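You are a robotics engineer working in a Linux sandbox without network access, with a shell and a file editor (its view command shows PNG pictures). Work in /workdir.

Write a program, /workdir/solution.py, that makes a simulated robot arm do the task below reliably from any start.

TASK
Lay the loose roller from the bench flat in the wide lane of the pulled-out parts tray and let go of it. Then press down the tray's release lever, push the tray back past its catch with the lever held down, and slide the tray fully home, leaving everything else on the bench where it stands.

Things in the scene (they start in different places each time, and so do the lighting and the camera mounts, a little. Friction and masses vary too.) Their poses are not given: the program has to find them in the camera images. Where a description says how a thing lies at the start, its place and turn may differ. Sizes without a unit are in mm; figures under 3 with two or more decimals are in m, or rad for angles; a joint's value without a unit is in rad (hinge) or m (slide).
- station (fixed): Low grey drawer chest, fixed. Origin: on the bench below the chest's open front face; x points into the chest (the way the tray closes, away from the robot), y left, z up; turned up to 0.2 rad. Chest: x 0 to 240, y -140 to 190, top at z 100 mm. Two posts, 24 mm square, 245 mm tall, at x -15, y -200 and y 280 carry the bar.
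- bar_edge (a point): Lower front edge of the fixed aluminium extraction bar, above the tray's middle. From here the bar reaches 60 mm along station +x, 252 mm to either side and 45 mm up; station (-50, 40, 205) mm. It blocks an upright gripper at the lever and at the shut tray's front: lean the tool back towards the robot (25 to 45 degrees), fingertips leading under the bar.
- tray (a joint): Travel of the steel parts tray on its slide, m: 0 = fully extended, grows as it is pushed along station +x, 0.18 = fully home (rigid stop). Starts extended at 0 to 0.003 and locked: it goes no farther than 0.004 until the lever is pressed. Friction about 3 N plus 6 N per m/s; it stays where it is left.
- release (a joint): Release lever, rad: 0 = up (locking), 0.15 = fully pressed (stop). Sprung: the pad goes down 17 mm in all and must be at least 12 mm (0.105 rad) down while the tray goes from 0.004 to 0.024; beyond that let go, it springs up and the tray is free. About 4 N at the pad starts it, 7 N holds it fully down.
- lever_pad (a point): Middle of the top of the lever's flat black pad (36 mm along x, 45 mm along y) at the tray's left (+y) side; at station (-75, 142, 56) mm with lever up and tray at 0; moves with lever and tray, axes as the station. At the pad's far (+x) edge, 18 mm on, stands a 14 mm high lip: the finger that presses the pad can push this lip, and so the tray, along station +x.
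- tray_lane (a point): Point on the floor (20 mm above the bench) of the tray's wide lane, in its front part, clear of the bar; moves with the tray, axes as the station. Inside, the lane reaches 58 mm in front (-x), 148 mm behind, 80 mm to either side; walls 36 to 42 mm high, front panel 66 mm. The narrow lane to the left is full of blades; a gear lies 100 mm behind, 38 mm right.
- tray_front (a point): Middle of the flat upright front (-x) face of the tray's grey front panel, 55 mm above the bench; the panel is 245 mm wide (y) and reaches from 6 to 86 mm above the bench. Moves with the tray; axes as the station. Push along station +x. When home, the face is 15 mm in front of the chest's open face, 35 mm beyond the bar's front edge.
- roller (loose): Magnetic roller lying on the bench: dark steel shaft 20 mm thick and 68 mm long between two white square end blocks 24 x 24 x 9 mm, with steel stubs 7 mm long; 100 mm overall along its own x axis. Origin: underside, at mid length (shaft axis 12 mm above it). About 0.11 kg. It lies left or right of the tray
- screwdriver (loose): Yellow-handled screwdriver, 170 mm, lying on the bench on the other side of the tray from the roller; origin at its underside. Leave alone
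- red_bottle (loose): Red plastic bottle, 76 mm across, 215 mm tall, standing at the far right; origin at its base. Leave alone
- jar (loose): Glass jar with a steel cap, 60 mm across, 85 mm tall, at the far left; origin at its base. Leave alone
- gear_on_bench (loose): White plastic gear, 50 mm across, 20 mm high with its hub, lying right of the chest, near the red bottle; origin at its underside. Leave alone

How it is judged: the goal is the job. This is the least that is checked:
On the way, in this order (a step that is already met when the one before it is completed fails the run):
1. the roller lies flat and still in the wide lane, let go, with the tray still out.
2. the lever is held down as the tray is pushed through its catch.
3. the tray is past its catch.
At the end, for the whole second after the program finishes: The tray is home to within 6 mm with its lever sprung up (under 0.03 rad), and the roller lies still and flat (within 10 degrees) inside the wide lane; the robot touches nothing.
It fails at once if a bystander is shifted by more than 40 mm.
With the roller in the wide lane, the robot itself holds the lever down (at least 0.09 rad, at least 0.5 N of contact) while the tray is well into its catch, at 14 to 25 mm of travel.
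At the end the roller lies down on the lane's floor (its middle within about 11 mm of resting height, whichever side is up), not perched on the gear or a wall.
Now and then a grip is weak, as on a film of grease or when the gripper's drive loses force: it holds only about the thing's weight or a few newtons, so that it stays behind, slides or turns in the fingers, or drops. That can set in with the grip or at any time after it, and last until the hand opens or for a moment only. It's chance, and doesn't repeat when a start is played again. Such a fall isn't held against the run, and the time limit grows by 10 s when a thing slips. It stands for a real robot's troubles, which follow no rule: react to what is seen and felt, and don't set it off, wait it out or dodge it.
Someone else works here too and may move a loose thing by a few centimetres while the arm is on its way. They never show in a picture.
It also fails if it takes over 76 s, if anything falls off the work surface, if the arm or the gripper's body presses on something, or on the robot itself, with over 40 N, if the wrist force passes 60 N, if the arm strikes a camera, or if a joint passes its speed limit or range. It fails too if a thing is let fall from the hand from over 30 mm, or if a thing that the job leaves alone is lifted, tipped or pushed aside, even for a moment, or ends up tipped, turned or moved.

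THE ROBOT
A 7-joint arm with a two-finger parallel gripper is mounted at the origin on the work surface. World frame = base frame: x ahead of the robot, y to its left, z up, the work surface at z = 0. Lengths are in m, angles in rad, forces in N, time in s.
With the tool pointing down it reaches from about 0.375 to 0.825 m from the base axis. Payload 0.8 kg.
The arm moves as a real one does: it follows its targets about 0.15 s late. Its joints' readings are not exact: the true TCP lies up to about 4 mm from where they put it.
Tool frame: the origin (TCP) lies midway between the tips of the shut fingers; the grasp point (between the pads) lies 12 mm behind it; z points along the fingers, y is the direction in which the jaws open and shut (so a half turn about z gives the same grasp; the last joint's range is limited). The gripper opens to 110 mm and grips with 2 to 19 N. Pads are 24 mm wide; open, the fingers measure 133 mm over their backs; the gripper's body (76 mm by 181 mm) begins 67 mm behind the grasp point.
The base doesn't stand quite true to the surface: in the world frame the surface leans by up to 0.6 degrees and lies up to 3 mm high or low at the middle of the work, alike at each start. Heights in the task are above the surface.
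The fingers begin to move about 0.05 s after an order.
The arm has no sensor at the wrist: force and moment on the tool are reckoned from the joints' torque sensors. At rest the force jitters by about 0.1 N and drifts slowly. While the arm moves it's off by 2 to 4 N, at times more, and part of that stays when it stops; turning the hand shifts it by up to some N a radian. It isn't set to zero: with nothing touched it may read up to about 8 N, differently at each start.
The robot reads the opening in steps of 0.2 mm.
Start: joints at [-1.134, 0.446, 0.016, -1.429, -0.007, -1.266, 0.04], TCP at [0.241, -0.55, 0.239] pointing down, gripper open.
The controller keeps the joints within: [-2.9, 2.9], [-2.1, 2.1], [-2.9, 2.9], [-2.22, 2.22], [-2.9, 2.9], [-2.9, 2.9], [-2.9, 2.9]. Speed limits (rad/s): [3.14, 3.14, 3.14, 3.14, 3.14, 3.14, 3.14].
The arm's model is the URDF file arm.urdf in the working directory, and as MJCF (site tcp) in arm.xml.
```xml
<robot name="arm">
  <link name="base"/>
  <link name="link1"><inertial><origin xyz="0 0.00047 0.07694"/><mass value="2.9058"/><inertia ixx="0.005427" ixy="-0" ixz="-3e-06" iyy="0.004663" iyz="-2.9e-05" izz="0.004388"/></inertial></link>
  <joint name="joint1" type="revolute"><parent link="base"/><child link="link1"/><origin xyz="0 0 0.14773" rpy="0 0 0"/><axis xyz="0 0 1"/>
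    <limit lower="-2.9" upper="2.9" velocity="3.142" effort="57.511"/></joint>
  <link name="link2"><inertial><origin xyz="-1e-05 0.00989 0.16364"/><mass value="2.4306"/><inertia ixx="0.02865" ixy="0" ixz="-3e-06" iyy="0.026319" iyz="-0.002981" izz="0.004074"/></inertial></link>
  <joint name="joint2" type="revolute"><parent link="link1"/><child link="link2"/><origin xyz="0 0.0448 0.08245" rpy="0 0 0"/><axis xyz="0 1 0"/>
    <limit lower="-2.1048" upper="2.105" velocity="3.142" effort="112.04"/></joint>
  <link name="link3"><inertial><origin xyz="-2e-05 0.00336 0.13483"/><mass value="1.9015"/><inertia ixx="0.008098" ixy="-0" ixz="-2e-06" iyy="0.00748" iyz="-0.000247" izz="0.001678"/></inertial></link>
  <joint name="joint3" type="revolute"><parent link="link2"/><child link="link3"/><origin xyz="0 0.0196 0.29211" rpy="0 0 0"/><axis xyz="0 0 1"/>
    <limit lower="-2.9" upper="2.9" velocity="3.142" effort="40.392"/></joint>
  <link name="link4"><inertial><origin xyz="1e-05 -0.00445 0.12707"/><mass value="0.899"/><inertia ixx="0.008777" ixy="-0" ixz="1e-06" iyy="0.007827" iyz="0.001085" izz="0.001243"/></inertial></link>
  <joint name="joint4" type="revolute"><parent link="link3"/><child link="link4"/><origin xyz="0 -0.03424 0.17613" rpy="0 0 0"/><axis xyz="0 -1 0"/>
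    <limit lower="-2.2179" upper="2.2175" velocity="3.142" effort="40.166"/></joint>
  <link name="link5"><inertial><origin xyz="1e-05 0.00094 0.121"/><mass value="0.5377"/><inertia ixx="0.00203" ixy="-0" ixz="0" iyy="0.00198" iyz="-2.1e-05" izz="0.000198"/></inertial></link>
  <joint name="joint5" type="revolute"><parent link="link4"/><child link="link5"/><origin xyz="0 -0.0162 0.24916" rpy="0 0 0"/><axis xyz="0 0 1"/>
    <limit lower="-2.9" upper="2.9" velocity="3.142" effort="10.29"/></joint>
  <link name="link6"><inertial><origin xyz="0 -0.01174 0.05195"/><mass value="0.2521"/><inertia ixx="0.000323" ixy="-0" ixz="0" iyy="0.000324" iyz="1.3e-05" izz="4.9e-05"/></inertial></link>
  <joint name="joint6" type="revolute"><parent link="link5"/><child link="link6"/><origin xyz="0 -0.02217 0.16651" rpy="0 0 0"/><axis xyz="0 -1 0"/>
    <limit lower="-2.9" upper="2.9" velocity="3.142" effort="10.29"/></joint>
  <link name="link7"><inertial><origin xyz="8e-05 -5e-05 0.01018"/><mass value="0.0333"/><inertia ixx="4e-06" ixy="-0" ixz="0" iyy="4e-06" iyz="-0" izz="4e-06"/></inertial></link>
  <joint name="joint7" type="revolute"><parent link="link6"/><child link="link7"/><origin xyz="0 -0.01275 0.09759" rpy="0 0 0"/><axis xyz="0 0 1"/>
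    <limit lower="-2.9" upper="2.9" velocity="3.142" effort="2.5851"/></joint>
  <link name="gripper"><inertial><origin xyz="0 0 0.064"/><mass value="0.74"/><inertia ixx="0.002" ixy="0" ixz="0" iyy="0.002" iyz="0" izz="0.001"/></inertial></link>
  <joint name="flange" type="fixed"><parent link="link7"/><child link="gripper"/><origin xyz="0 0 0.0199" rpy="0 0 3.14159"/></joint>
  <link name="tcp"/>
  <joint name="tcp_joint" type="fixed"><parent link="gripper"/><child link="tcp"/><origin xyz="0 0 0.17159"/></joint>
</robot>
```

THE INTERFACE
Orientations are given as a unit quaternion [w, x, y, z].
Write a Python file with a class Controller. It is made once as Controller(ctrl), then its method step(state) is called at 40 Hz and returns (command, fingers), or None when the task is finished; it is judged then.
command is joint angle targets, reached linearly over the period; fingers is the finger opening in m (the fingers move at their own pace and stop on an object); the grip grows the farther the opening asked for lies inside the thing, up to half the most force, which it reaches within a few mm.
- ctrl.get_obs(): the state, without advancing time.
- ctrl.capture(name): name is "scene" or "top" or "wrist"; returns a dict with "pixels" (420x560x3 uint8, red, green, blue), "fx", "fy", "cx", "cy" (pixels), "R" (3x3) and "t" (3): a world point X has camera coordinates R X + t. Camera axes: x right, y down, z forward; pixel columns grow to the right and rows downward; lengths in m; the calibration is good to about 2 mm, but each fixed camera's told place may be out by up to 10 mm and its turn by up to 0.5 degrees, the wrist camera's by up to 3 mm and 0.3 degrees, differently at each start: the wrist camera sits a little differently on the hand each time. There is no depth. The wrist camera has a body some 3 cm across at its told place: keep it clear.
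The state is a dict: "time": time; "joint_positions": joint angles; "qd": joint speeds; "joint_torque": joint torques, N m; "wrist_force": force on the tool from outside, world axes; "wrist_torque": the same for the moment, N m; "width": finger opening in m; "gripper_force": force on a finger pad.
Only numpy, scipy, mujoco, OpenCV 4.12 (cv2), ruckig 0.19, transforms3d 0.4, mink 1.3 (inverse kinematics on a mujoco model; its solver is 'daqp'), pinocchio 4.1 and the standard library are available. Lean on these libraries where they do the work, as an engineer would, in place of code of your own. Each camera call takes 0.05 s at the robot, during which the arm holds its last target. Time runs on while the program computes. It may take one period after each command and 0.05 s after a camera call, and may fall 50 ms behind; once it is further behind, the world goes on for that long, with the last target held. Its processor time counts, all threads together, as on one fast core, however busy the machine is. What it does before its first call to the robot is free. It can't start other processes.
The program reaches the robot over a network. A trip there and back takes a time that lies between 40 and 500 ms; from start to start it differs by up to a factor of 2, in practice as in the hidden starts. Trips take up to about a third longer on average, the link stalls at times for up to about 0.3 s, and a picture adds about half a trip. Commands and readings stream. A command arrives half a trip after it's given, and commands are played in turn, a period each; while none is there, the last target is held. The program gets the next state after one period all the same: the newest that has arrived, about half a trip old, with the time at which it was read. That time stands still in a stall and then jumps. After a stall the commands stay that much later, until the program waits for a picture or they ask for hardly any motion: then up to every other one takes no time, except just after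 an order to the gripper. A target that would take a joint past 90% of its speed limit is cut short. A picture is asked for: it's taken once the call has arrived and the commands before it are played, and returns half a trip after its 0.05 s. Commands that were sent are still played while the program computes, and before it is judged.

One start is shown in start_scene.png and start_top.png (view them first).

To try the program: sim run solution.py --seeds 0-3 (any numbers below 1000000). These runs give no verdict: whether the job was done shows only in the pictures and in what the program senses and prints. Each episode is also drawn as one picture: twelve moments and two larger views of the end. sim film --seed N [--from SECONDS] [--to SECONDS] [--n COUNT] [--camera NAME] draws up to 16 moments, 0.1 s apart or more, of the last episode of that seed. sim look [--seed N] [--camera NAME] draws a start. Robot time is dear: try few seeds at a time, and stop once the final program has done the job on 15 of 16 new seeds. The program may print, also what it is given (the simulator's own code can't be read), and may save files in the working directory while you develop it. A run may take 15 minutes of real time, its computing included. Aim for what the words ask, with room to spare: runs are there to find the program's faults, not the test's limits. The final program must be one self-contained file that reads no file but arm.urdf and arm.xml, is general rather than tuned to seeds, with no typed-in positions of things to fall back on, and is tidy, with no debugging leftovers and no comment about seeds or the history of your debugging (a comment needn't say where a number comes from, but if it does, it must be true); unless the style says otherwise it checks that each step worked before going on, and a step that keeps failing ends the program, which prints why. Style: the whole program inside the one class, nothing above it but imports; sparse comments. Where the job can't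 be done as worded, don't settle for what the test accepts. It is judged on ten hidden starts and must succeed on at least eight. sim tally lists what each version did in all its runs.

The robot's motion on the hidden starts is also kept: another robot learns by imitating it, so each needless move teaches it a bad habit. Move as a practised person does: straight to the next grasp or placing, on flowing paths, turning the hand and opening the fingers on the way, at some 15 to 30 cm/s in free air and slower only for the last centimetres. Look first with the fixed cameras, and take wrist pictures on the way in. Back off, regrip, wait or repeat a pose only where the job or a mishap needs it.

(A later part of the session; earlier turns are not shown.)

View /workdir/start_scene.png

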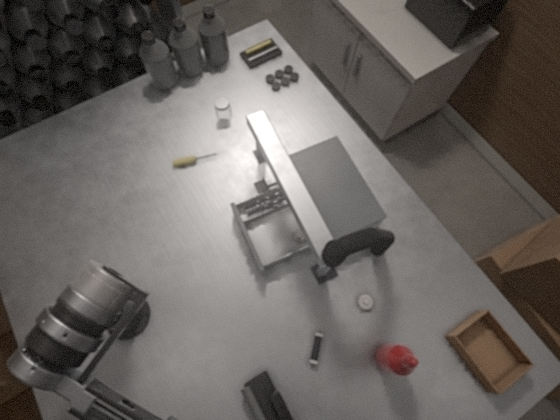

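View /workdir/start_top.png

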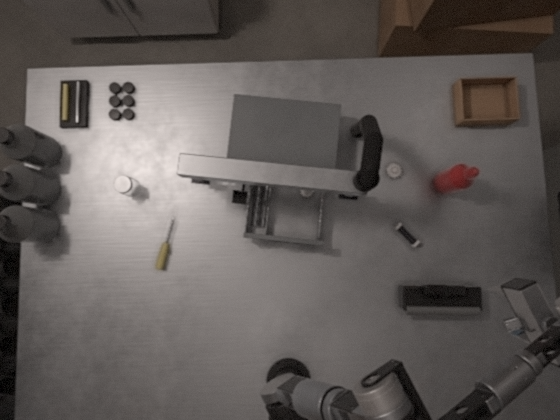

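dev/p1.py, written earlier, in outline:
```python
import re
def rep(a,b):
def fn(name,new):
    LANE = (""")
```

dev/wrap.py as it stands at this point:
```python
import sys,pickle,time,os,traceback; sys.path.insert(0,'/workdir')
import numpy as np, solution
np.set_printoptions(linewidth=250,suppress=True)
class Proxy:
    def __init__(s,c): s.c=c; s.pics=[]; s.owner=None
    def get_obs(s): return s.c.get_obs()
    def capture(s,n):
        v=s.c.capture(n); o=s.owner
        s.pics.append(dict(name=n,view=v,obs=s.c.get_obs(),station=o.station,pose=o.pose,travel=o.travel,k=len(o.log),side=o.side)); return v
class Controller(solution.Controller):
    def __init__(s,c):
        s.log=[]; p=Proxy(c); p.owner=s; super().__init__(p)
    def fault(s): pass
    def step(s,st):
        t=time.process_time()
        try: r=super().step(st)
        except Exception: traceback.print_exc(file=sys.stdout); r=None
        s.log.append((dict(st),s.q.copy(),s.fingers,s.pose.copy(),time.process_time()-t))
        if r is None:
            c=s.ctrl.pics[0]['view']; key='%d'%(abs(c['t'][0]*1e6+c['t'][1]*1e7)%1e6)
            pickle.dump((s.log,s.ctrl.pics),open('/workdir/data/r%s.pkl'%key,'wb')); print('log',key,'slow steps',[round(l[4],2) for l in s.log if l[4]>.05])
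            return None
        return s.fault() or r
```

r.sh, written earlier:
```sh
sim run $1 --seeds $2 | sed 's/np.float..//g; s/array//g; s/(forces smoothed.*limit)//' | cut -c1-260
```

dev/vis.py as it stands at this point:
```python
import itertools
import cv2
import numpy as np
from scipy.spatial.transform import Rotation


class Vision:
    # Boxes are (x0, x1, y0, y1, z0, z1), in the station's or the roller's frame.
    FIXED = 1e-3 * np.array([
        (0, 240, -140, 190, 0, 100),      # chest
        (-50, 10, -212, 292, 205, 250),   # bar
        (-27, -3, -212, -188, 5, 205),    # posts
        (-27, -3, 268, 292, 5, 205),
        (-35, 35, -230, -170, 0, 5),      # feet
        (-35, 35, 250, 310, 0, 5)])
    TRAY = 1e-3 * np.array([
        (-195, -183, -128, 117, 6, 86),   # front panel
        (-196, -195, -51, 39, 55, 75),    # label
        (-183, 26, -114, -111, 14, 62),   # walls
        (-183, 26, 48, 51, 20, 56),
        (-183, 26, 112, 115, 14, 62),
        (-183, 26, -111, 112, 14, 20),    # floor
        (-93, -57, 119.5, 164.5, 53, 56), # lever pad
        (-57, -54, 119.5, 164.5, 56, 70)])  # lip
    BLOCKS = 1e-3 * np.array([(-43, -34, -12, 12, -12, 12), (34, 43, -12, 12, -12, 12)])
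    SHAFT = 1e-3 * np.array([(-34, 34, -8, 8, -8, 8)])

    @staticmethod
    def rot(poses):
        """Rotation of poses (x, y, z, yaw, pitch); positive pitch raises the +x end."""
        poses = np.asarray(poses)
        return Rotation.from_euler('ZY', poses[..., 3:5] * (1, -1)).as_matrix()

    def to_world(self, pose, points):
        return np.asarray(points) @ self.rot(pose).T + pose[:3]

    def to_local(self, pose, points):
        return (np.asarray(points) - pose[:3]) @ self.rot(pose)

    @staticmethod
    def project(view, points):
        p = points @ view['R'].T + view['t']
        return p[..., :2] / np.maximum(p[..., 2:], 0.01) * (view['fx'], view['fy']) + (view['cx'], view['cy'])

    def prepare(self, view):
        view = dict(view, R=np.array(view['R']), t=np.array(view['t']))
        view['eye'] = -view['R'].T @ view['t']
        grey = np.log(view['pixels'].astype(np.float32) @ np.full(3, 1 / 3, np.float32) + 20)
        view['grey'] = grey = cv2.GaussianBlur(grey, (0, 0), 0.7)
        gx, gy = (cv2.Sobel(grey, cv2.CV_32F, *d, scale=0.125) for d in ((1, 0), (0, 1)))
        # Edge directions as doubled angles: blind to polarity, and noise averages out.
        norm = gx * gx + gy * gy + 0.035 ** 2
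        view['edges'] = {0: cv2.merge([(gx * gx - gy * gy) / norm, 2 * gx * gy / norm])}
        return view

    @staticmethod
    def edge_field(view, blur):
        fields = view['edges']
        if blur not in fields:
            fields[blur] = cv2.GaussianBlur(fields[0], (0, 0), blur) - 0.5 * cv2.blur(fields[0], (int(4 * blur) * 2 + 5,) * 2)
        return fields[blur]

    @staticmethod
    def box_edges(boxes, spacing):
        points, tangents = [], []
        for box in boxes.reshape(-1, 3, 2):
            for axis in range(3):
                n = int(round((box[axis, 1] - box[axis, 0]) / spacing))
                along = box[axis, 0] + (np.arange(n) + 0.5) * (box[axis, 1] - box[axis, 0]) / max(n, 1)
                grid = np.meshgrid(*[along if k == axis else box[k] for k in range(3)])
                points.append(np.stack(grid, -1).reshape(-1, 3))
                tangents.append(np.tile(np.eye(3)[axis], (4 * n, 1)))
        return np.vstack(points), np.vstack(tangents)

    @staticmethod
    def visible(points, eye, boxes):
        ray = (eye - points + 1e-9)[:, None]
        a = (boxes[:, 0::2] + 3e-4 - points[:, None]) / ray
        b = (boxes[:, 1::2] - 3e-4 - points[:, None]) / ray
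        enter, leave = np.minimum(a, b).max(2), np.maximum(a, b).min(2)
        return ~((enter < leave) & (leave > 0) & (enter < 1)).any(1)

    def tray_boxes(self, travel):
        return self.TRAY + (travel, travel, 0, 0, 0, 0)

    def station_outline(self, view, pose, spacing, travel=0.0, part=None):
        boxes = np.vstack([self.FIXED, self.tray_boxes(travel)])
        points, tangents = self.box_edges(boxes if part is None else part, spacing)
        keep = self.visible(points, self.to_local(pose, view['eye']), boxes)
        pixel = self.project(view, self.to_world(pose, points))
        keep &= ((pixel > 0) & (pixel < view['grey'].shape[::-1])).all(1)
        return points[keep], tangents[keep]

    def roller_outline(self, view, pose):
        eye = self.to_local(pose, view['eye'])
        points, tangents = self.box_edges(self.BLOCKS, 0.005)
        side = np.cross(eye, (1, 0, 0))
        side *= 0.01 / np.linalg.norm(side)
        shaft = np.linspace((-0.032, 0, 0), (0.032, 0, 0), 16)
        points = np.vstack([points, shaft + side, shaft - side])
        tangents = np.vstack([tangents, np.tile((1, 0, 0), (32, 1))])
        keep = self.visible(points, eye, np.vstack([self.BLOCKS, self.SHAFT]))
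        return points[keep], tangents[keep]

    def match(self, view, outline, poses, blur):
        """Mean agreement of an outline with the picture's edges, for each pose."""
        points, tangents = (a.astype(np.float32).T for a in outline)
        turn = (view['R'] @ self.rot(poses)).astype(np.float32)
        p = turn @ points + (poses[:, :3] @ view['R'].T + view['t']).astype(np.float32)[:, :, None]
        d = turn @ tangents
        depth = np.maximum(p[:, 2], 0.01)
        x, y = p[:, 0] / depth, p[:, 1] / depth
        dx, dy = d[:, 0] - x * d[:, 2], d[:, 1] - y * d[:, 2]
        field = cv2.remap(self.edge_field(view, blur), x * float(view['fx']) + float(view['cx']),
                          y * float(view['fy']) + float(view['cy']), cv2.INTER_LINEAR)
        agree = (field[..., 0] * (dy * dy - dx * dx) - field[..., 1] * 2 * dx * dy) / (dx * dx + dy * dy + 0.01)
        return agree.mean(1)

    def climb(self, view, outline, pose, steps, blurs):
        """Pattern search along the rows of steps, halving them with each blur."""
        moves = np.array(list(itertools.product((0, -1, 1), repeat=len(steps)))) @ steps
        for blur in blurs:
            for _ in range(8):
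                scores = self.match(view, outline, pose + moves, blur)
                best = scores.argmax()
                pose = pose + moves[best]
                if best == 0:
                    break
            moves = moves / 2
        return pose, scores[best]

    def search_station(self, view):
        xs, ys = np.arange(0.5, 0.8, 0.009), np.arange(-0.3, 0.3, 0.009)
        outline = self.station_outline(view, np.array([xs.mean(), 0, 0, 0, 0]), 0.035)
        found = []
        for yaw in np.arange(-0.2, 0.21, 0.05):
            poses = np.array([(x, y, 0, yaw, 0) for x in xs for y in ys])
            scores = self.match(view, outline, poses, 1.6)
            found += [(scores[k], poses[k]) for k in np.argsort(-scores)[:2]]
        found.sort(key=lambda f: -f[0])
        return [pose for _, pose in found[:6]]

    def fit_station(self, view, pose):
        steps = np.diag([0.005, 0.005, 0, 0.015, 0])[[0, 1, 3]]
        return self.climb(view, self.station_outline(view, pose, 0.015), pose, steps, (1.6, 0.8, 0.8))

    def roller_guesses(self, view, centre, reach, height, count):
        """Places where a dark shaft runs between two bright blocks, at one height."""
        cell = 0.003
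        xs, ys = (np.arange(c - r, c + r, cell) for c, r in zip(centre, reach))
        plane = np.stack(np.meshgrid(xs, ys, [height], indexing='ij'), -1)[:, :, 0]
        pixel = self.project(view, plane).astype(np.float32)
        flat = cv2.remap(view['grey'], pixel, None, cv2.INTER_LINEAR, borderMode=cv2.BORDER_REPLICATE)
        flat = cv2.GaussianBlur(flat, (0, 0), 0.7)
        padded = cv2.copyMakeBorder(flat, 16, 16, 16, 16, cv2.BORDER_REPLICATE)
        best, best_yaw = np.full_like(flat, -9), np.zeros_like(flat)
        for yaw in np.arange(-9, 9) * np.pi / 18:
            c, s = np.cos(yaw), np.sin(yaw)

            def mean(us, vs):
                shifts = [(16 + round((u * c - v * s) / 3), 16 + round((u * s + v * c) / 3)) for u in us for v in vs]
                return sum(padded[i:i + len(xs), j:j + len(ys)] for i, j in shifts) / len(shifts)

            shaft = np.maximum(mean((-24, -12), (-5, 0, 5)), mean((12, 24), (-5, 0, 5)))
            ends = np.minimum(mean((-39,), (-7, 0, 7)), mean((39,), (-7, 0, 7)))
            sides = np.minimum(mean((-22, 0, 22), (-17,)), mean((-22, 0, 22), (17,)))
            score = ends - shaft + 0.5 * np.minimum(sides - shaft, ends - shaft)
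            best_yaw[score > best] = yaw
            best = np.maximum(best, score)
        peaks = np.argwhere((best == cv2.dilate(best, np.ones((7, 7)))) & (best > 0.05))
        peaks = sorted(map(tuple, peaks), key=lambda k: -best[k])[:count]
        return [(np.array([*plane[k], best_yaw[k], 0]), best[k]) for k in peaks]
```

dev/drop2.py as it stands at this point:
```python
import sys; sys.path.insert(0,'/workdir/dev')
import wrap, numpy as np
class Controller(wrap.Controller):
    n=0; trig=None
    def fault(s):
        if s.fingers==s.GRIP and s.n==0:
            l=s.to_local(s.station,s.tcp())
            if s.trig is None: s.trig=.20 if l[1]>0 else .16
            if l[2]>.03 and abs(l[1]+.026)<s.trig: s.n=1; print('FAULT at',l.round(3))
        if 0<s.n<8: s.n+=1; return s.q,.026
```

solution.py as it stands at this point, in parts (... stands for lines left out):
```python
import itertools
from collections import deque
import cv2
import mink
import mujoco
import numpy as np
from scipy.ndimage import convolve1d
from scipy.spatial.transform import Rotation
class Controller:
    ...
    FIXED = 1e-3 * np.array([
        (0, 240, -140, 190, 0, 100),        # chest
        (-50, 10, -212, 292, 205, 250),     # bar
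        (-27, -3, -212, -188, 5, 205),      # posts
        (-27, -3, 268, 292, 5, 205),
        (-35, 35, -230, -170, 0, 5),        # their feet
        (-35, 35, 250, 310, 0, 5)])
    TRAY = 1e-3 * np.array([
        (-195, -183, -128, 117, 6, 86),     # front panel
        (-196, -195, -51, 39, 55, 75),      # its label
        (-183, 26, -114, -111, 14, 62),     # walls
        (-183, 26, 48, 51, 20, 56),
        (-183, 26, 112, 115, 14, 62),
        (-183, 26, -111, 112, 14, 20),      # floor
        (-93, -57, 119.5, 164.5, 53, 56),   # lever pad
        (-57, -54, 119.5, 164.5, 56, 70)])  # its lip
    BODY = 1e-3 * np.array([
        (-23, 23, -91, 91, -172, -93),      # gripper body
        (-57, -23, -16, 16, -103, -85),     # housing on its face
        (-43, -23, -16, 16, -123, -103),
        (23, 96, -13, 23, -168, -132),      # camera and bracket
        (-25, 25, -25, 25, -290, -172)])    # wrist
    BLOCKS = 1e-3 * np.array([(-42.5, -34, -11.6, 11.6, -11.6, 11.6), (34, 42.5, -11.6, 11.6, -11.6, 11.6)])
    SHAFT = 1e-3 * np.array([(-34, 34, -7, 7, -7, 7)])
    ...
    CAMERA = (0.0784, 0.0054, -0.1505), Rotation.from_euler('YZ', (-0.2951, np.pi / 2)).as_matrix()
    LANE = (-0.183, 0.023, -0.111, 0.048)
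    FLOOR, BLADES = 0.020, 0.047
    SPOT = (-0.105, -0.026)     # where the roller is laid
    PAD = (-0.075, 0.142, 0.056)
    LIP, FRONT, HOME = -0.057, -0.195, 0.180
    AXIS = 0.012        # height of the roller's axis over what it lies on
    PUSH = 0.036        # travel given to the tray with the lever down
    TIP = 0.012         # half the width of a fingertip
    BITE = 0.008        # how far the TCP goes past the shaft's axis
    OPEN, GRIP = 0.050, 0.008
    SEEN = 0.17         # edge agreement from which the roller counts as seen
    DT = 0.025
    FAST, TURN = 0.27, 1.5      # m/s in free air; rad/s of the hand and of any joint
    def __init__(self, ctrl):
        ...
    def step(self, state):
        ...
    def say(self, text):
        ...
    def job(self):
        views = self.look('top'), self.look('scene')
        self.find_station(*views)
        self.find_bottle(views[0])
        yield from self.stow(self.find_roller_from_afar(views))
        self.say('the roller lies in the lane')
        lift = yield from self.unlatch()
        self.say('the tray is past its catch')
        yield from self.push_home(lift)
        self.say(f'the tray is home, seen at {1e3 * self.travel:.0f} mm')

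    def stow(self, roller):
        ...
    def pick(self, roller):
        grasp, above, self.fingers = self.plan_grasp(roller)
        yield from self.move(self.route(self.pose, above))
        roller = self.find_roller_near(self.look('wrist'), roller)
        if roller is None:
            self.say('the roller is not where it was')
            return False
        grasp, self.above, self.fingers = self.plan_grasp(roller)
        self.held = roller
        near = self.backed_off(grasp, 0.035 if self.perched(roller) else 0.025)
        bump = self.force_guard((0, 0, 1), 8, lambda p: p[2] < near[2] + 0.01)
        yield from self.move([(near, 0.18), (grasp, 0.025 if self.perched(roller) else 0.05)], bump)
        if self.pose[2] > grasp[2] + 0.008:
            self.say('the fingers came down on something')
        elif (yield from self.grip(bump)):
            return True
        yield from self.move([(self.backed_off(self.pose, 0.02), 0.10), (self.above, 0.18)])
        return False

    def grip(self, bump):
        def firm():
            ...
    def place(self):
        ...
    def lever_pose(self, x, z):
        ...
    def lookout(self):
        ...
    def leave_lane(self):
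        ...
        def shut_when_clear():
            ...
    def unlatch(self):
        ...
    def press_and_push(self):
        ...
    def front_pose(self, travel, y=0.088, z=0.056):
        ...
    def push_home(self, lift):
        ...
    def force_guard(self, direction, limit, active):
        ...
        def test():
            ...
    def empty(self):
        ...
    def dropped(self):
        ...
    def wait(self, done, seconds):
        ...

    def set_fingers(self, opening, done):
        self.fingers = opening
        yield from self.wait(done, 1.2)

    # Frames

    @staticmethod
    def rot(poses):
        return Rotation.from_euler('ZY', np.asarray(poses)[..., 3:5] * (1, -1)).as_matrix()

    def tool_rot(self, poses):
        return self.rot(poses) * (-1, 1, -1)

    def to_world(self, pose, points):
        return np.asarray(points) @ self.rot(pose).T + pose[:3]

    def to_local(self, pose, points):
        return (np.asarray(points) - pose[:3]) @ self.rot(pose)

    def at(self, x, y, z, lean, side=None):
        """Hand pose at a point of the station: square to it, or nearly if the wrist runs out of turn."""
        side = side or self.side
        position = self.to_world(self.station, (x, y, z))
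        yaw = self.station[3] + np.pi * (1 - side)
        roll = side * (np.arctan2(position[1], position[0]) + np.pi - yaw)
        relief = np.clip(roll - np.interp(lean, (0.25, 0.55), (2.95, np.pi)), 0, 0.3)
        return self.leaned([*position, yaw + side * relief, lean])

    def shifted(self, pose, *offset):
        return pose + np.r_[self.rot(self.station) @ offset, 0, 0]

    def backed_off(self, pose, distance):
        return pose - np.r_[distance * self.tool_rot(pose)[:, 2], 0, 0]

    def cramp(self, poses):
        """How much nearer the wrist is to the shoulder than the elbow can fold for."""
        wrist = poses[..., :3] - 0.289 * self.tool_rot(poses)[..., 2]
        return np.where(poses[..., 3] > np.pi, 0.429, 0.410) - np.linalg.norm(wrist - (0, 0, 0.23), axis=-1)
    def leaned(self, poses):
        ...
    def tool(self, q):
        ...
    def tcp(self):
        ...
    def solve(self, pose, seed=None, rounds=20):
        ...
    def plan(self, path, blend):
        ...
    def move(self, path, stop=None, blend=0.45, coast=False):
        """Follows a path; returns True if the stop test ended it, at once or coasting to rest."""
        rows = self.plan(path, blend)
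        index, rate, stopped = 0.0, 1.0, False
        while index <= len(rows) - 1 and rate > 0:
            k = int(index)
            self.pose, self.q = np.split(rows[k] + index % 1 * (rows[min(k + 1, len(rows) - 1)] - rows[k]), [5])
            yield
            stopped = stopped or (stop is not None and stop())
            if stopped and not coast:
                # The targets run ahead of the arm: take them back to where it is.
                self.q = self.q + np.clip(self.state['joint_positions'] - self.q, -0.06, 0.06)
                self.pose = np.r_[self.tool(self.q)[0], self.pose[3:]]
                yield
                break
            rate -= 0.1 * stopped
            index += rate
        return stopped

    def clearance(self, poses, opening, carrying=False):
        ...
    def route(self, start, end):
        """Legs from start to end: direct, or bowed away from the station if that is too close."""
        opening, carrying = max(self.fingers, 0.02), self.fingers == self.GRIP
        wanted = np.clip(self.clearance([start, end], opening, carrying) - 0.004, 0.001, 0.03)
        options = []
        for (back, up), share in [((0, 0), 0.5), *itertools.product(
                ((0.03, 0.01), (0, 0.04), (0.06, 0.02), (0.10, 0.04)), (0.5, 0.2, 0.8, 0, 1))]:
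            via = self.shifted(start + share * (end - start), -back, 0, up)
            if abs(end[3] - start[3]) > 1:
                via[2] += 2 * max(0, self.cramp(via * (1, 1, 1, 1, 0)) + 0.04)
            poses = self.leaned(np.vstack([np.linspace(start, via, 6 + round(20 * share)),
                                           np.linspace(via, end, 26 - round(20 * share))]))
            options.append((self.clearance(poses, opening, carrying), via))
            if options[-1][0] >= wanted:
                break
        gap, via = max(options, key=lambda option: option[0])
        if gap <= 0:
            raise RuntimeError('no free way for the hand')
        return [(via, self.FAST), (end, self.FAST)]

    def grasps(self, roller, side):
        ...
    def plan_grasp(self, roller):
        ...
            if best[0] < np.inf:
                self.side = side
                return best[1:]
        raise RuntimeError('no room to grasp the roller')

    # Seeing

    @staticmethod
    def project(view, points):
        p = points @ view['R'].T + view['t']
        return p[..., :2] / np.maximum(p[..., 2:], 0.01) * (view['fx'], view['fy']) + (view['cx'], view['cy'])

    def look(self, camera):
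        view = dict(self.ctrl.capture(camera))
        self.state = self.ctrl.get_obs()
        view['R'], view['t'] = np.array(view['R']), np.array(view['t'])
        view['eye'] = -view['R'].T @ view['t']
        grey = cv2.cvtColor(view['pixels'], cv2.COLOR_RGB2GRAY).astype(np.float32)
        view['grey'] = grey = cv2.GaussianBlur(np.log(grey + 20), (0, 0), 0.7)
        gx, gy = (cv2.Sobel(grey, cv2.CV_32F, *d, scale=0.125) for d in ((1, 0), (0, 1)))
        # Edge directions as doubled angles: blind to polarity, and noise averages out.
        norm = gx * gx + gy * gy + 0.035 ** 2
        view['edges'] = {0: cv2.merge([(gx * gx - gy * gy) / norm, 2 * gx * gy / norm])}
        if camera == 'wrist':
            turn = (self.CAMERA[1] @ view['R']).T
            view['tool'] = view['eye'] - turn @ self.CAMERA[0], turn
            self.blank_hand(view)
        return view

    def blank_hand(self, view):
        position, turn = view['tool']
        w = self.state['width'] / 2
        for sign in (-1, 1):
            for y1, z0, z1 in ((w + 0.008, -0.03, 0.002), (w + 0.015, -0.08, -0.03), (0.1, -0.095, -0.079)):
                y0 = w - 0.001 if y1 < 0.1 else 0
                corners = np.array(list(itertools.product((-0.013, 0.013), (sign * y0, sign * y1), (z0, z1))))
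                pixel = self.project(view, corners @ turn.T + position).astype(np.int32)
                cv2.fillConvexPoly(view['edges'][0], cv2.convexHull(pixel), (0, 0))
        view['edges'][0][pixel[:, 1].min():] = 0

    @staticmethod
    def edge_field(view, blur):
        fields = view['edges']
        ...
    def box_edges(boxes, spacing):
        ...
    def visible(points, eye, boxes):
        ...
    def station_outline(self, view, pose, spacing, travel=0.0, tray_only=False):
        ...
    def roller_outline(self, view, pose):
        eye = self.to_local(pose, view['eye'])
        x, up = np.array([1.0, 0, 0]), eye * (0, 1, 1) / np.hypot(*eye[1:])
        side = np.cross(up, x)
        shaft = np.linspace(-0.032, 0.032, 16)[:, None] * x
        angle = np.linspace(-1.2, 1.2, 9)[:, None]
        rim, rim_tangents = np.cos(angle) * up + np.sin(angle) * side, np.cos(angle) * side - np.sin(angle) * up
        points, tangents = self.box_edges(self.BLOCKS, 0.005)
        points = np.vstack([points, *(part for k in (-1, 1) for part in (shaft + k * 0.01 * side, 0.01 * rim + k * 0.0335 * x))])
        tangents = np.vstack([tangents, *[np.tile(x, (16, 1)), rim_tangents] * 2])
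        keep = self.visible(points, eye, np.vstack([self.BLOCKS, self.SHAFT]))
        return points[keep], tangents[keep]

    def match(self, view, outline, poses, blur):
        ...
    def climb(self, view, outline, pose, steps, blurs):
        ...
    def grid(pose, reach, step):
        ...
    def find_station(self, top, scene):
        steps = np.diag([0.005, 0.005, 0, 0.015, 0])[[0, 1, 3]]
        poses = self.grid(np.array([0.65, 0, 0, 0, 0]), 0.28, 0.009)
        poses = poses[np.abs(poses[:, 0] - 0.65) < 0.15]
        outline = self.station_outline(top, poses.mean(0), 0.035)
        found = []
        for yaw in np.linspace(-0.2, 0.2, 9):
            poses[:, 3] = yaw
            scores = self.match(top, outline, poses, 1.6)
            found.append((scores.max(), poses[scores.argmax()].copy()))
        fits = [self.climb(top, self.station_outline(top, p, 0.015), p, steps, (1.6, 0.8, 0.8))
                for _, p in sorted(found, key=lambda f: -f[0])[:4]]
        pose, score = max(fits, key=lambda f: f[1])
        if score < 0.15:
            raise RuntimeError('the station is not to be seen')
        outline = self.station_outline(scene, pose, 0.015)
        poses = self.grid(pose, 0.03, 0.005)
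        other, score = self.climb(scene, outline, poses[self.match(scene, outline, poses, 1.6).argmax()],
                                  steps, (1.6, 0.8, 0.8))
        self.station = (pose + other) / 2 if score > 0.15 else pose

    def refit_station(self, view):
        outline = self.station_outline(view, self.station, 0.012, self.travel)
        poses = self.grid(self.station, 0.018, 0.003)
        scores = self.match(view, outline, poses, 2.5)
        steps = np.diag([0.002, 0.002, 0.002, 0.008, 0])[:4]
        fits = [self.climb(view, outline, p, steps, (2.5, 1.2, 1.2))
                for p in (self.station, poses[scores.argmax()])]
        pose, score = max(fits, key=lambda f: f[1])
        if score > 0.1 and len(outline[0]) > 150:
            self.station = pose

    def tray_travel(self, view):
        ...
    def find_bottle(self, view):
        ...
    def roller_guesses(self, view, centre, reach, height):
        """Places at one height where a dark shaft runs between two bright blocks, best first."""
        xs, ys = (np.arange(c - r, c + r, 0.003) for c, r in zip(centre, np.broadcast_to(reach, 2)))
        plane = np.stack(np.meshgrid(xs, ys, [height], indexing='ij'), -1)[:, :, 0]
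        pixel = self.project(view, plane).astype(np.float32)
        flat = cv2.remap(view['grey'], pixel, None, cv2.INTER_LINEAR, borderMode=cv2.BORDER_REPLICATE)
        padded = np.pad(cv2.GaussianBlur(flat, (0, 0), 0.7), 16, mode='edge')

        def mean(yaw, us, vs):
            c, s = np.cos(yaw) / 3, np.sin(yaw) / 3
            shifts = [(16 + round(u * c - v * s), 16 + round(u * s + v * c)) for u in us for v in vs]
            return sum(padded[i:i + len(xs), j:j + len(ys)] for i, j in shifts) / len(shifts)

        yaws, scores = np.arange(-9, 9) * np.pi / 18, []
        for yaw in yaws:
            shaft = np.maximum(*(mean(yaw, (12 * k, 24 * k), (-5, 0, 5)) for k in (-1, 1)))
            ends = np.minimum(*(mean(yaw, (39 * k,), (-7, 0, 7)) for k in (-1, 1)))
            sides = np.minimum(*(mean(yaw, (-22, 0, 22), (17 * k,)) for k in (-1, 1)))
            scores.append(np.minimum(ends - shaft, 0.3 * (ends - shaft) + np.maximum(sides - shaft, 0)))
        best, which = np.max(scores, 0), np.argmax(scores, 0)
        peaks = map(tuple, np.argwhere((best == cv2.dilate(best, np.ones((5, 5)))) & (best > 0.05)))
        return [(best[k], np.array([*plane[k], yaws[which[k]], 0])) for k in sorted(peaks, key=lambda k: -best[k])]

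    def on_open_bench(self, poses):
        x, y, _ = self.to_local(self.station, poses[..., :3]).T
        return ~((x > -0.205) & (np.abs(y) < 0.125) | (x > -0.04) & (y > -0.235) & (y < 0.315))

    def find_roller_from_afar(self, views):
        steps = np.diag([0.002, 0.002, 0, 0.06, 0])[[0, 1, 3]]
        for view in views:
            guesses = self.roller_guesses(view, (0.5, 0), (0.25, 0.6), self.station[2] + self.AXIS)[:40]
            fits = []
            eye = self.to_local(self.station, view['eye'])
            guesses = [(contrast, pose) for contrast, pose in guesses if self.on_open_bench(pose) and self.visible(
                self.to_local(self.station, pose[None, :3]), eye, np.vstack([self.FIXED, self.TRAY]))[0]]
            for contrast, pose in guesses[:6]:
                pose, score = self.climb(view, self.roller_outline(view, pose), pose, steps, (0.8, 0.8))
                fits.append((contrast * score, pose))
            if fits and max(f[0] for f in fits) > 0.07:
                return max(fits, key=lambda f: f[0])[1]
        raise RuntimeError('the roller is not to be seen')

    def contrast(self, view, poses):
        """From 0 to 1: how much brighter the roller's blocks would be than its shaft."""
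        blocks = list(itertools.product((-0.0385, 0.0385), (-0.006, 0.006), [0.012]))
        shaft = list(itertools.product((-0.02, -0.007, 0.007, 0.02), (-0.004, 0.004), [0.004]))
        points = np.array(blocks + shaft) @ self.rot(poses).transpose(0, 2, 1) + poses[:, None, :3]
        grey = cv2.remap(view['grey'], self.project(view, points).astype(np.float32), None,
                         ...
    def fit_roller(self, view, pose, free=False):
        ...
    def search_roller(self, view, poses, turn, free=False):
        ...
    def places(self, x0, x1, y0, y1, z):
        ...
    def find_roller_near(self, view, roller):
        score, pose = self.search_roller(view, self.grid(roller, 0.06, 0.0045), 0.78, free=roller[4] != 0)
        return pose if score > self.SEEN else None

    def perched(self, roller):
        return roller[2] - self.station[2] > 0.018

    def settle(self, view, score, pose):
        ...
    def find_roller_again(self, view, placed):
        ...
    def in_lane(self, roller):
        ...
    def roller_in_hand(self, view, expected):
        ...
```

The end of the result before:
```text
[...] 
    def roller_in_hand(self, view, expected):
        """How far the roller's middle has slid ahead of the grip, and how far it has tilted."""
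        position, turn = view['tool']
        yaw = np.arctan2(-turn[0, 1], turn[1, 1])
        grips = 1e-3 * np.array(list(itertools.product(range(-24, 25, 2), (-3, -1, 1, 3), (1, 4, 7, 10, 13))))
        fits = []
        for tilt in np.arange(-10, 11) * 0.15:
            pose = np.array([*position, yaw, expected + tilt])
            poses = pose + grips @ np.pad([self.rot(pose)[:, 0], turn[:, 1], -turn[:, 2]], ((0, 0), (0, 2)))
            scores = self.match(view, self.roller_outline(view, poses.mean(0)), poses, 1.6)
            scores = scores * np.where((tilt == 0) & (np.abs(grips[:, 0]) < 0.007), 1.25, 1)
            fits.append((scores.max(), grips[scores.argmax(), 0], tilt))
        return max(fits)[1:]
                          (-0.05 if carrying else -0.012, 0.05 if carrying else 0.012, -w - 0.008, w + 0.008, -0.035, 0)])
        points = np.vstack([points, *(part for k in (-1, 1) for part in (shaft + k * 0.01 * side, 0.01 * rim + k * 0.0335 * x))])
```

```bash
cd /workdir; cat > dev/p13.py <<'E'
import sys; sys.path.insert(0,'dev')
import p1,re; from p1 import rep,fn
fn('clearance','''
    @staticmethod
    def jaws(opening):
        """Boxes of the fingertips, the fingers and the carriages they ride on."""
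        w = opening / 2
        left = np.array([(-0.012, 0.012, w, w + 0.008, -0.032, 0),
                         (-0.012, 0.012, w, w + 0.016, -0.079, -0.032),
                         (-0.014, 0.014, w, w + 0.040, -0.093, -0.079)])
        return np.vstack([left, left[:, [0, 1, 3, 2, 4, 5]] * (1, 1, -1, -1, 1, 1)])

    def clearance(self, poses, opening, carrying=False):
        """Least distance from the hand at these poses to the station and the bottle."""
        poses = np.atleast_2d(poses)
        load = [(-0.05, 0.05, -0.014, 0.014, -0.035, 0.005)] if carrying else []
        hand = np.vstack([self.hand_points, self.box_edges(np.vstack([self.jaws(opening), *load]), 0.012)[0]])
        points = (hand @ self.tool_rot(poses).transpose(0, 2, 1) + poses[:, None, :3]).reshape(-1, 3)
        local = self.to_local(self.station, points).astype(np.float32)
        gaps = []
        for box in np.vstack([self.FIXED[:4], self.TRAY[[0, 2, 3, 4, 6, 7]]]).astype(np.float32):
            outside = np.maximum(np.maximum(box[0::2] - local, local - box[1::2]), 0)
            gaps.append(np.sqrt(np.einsum('ij,ij->i', outside, outside).min()))
        if self.bottle is not None:
            gaps.append(np.hypot(np.maximum(np.hypot(*(points[:, :2] - self.bottle).T) - 0.045, 0),
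                                 np.maximum(points[:, 2] - 0.215, 0)).min())
        return min(gaps)
''')
fn('blank_hand','''
    def blank_hand(self, view):
        position, turn = view['tool']
        for box in self.jaws(self.state['width']):
            corners = np.array(list(itertools.product(*(box.reshape(3, 2) + (-0.001, 0.001)))))
            pixel = self.project(view, corners @ turn.T + position).astype(np.int32)
            cv2.fillConvexPoly(view['edges'][0], cv2.convexHull(pixel), (0, 0))
        view['edges'][0][pixel[:, 1].min():] = 0    # from the carriages down it is all gripper
''')
rep("""        points = np.vstack([points, *(part for k in (-1, 1) for part in (shaft + k * 0.01 * side, 0.01 * rim + k * 0.0335 * x))])
        tangents = np.vstack([tangents, *[np.tile(x, (16, 1)), rim_tangents] * 2])
""","""        for k in (-1, 1):
            points = np.vstack([points, shaft + k * 0.01 * side, 0.01 * rim + k * 0.0335 * x])
            tangents = np.vstack([tangents, np.tile(x, (len(shaft), 1)), rim_tangents])
""")
rep("        return roller[2] - self.station[2] > 0.018","        return roller[2] - self.station[2] > 0.018 or roller[4] != 0")
rep("""free=roller[4] != 0)
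""","""free=roller[4] != 0)
        pose[2] = max(pose[2], self.station[2] + self.AXIS)
""")
rep("len(outline[0]) > 150","len(outline[0]) > 220")
rep("- self.q, -0.06, 0.06)","- self.q, -0.04, 0.04)")
rep("""        near = self.backed_off(grasp, 0.035""","""        if abs(grasp[3] - self.pose[3]) > 0.8:
            yield from self.move(self.route(self.pose, self.above))
        near = self.backed_off(grasp, 0.035""")
rep("""            if abs(end[3] - start[3]) > 1:
""","""            if abs(end[3] - start[3]) > 1:      # a turning hand can't lean out of the elbow's way: stay high
""")
rep("zip(centre, np.broadcast_to(reach, 2))","zip(centre, reach)")
fn('find_roller_from_afar','''
    def find_roller_from_afar(self, views):
        steps = np.diag([0.002, 0.002, 0, 0.06, 0])[[0, 1, 3]]
        boxes = np.vstack([self.FIXED, self.TRAY])
        for view in views:
            eye, fits = self.to_local(self.station, view['eye']), []
            for contrast, pose in self.roller_guesses(view, (0.5, 0), (0.25, 0.6), self.station[2] + self.AXIS)[:40]:
                in_sight = self.visible(self.to_local(self.station, pose[None, :3]), eye, boxes)[0]
                if in_sight and self.on_open_bench(pose) and len(fits) < 6:
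                    pose, score = self.climb(view, self.roller_outline(view, pose), pose, steps, (0.8, 0.8))
                    fits.append((contrast * score, pose))
            score, pose = max(fits, key=lambda fit: fit[0], default=(0, None))
            if score > 0.07:
                return pose
        raise RuntimeError('the roller is not to be seen')
''')
rep("""        poses = self.grid(np.array([0.65, 0, 0, 0, 0]), 0.28, 0.009)
        poses = poses[np.abs(poses[:, 0] - 0.65) < 0.15]
""","""        poses = np.array([(x, y, 0, 0, 0) for x in np.arange(0.5, 0.8, 0.009) for y in np.arange(-0.3, 0.3, 0.009)])
""")
open('solution.py','w').write(p1.s)
E
python dev/p13.py; awk 'length>120' solution.py
cat > dev/weak.py <<'E'
import sys; sys.path.insert(0,'/workdir/dev')
import wrap, numpy as np
class Controller(wrap.Controller):
    n=0
    def find_roller_near(s,v,r):
        p=super().find_roller_near(v,r)
        if s.n==0: p[:3]+=s.rot(p)[:,0]*(.016 if p[1]>0 else -.016)
        return p
    def roller_in_hand(s,v,e):
        r=super().roller_in_hand(v,e); print('in hand',r); return r
    def fault(s):
        if s.fingers==s.GRIP and s.tcp()[2]>.05 and s.n<40:
            s.n+=1; return s.q,.0197
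E
python dev/mc.py 60 | cut -c1-250| tail -14; bash dev/r.sh dev/weak.py 0-1; bash dev/r.sh dev/drop2.py 2-3
```

```text
seed 0: ran (11.8 s, 0.25 s of it while the program computed)
  peaks : {'wrist_N': 1.96, 'joint_speed': 0.39}
  printed:
    in hand ((-0.016), (0.0))
    Traceback (most recent call last):
      File "/workdir/dev/wrap.py", line 16, in step
        try: r=super().step(st)
               ~~~~~~~~~~~~^^^^
      File "/workdir/solution.py", line 87, in step
        next(self.script)
        ~~~~^^^^^^^^^^^^^
      File "/workdir/solution.py", line 104, in job
        yield from self.stow(self.find_roller_from_afar(views))
      File "/workdir/solution.py", line 115, in stow
        yield from self.leave_lane()
      File "/workdir/solution.py", line 205, in leave_lane
        yield from self.move(path, shut_when_clear)
      File "/workdir/solution.py", line 417, in move
        rate -= 0.1 * stopped
                ~~~~^~~~~~~~~
    TypeError: unsupported operand type(s) for *: 'float' and 'NoneType'
    log 494996 slow steps [0.21, 0.06]
seed 1: ran (9.64 s, 0.23 s of it while the program computed)
  peaks : {'wrist_N': 13.04, 'joint_speed': 0.48}
  printed:
    in hand ((0.022), (-0.15))
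    Traceback (most recent call last):
      File "/workdir/dev/wrap.py", line 16, in step
        try: r=super().step(st)
               ~~~~~~~~~~~~^^^^
      File "/workdir/solution.py", line 87, in step
        next(self.script)
        ~~~~^^^^^^^^^^^^^
      File "/workdir/solution.py", line 104, in job
        yield from self.stow(self.find_roller_from_afar(views))
      File "/workdir/solution.py", line 115, in stow
        yield from self.leave_lane()
      File "/workdir/solution.py", line 205, in leave_lane
        yield from self.move(path, shut_when_clear)
      File "/workdir/solution.py", line 417, in move
        rate -= 0.1 * stopped
                ~~~~^~~~~~~~~
    TypeError: unsupported operand type(s) for *: 'float' and 'NoneType'
    log 455203 slow steps [0.19, 0.06]
seed 0 drawn, picture: /workdir/pics/film_33_0.png
seed 1 drawn, picture: /workdir/pics/film_33_1.png
2 run
seed 2: ran (18.2 s, 2.12 s of it while the program computed)
  peaks : {'wrist_N': 2.19, 'joint_speed': 0.48}; upsets: ['roller was moved 19 mm at 4.0 s']
  printed:
    FAULT at [-0.174  0.174  0.117]
      9.1 s  the roller slipped out
     12.8 s  the roller is not where it was
     15.6 s  the roller is not where it was
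    Giving up: the roller is not to be seen
    log 459364 slow steps [0.19, 0.62, 0.68, 0.8]
seed 3: ran (13.09 s, 0.78 s of it while the program computed)
  peaks : {'wrist_N': 1.7, 'joint_speed': 0.48}; upsets: ['roller was moved 25 mm at 3.6 s']
  printed:
    FAULT at [-0.121  0.168  0.109]
      9.3 s  the roller slipped out
    Giving up: no room to grasp the roller
    log 232242 slow steps [0.21, 0.49, 0.07]
seed 2 drawn, picture: /workdir/pics/film_35_2.png
seed 3 drawn, picture: /workdir/pics/film_35_3.png
2 run
Traceback (most recent call last):
  File "/workdir/dev/mc.py", line 47, in <module>
    R=[r for r in map(run,range(int(sys.argv[1]))) if r]
                  ~~~^^^^^^^^^^^^^^^^^^^^^^^^^^^^^
  File "/workdir/dev/mc.py", line 25, in run
    for _ in C.script:
             ^^^^^^^^
  File "/workdir/solution.py", line 104, in job
    yield from self.stow(self.find_roller_from_afar(views))
  File "/workdir/solution.py", line 115, in stow
    yield from self.leave_lane()
  File "/workdir/solution.py", line 205, in leave_lane
    yield from self.move(path, shut_when_clear)
  File "/workdir/solution.py", line 417, in move
    rate -= 0.1 * stopped
            ~~~~^~~~~~~~~
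TypeError: unsupported operand type(s) for *: 'float' and 'NoneType'
```

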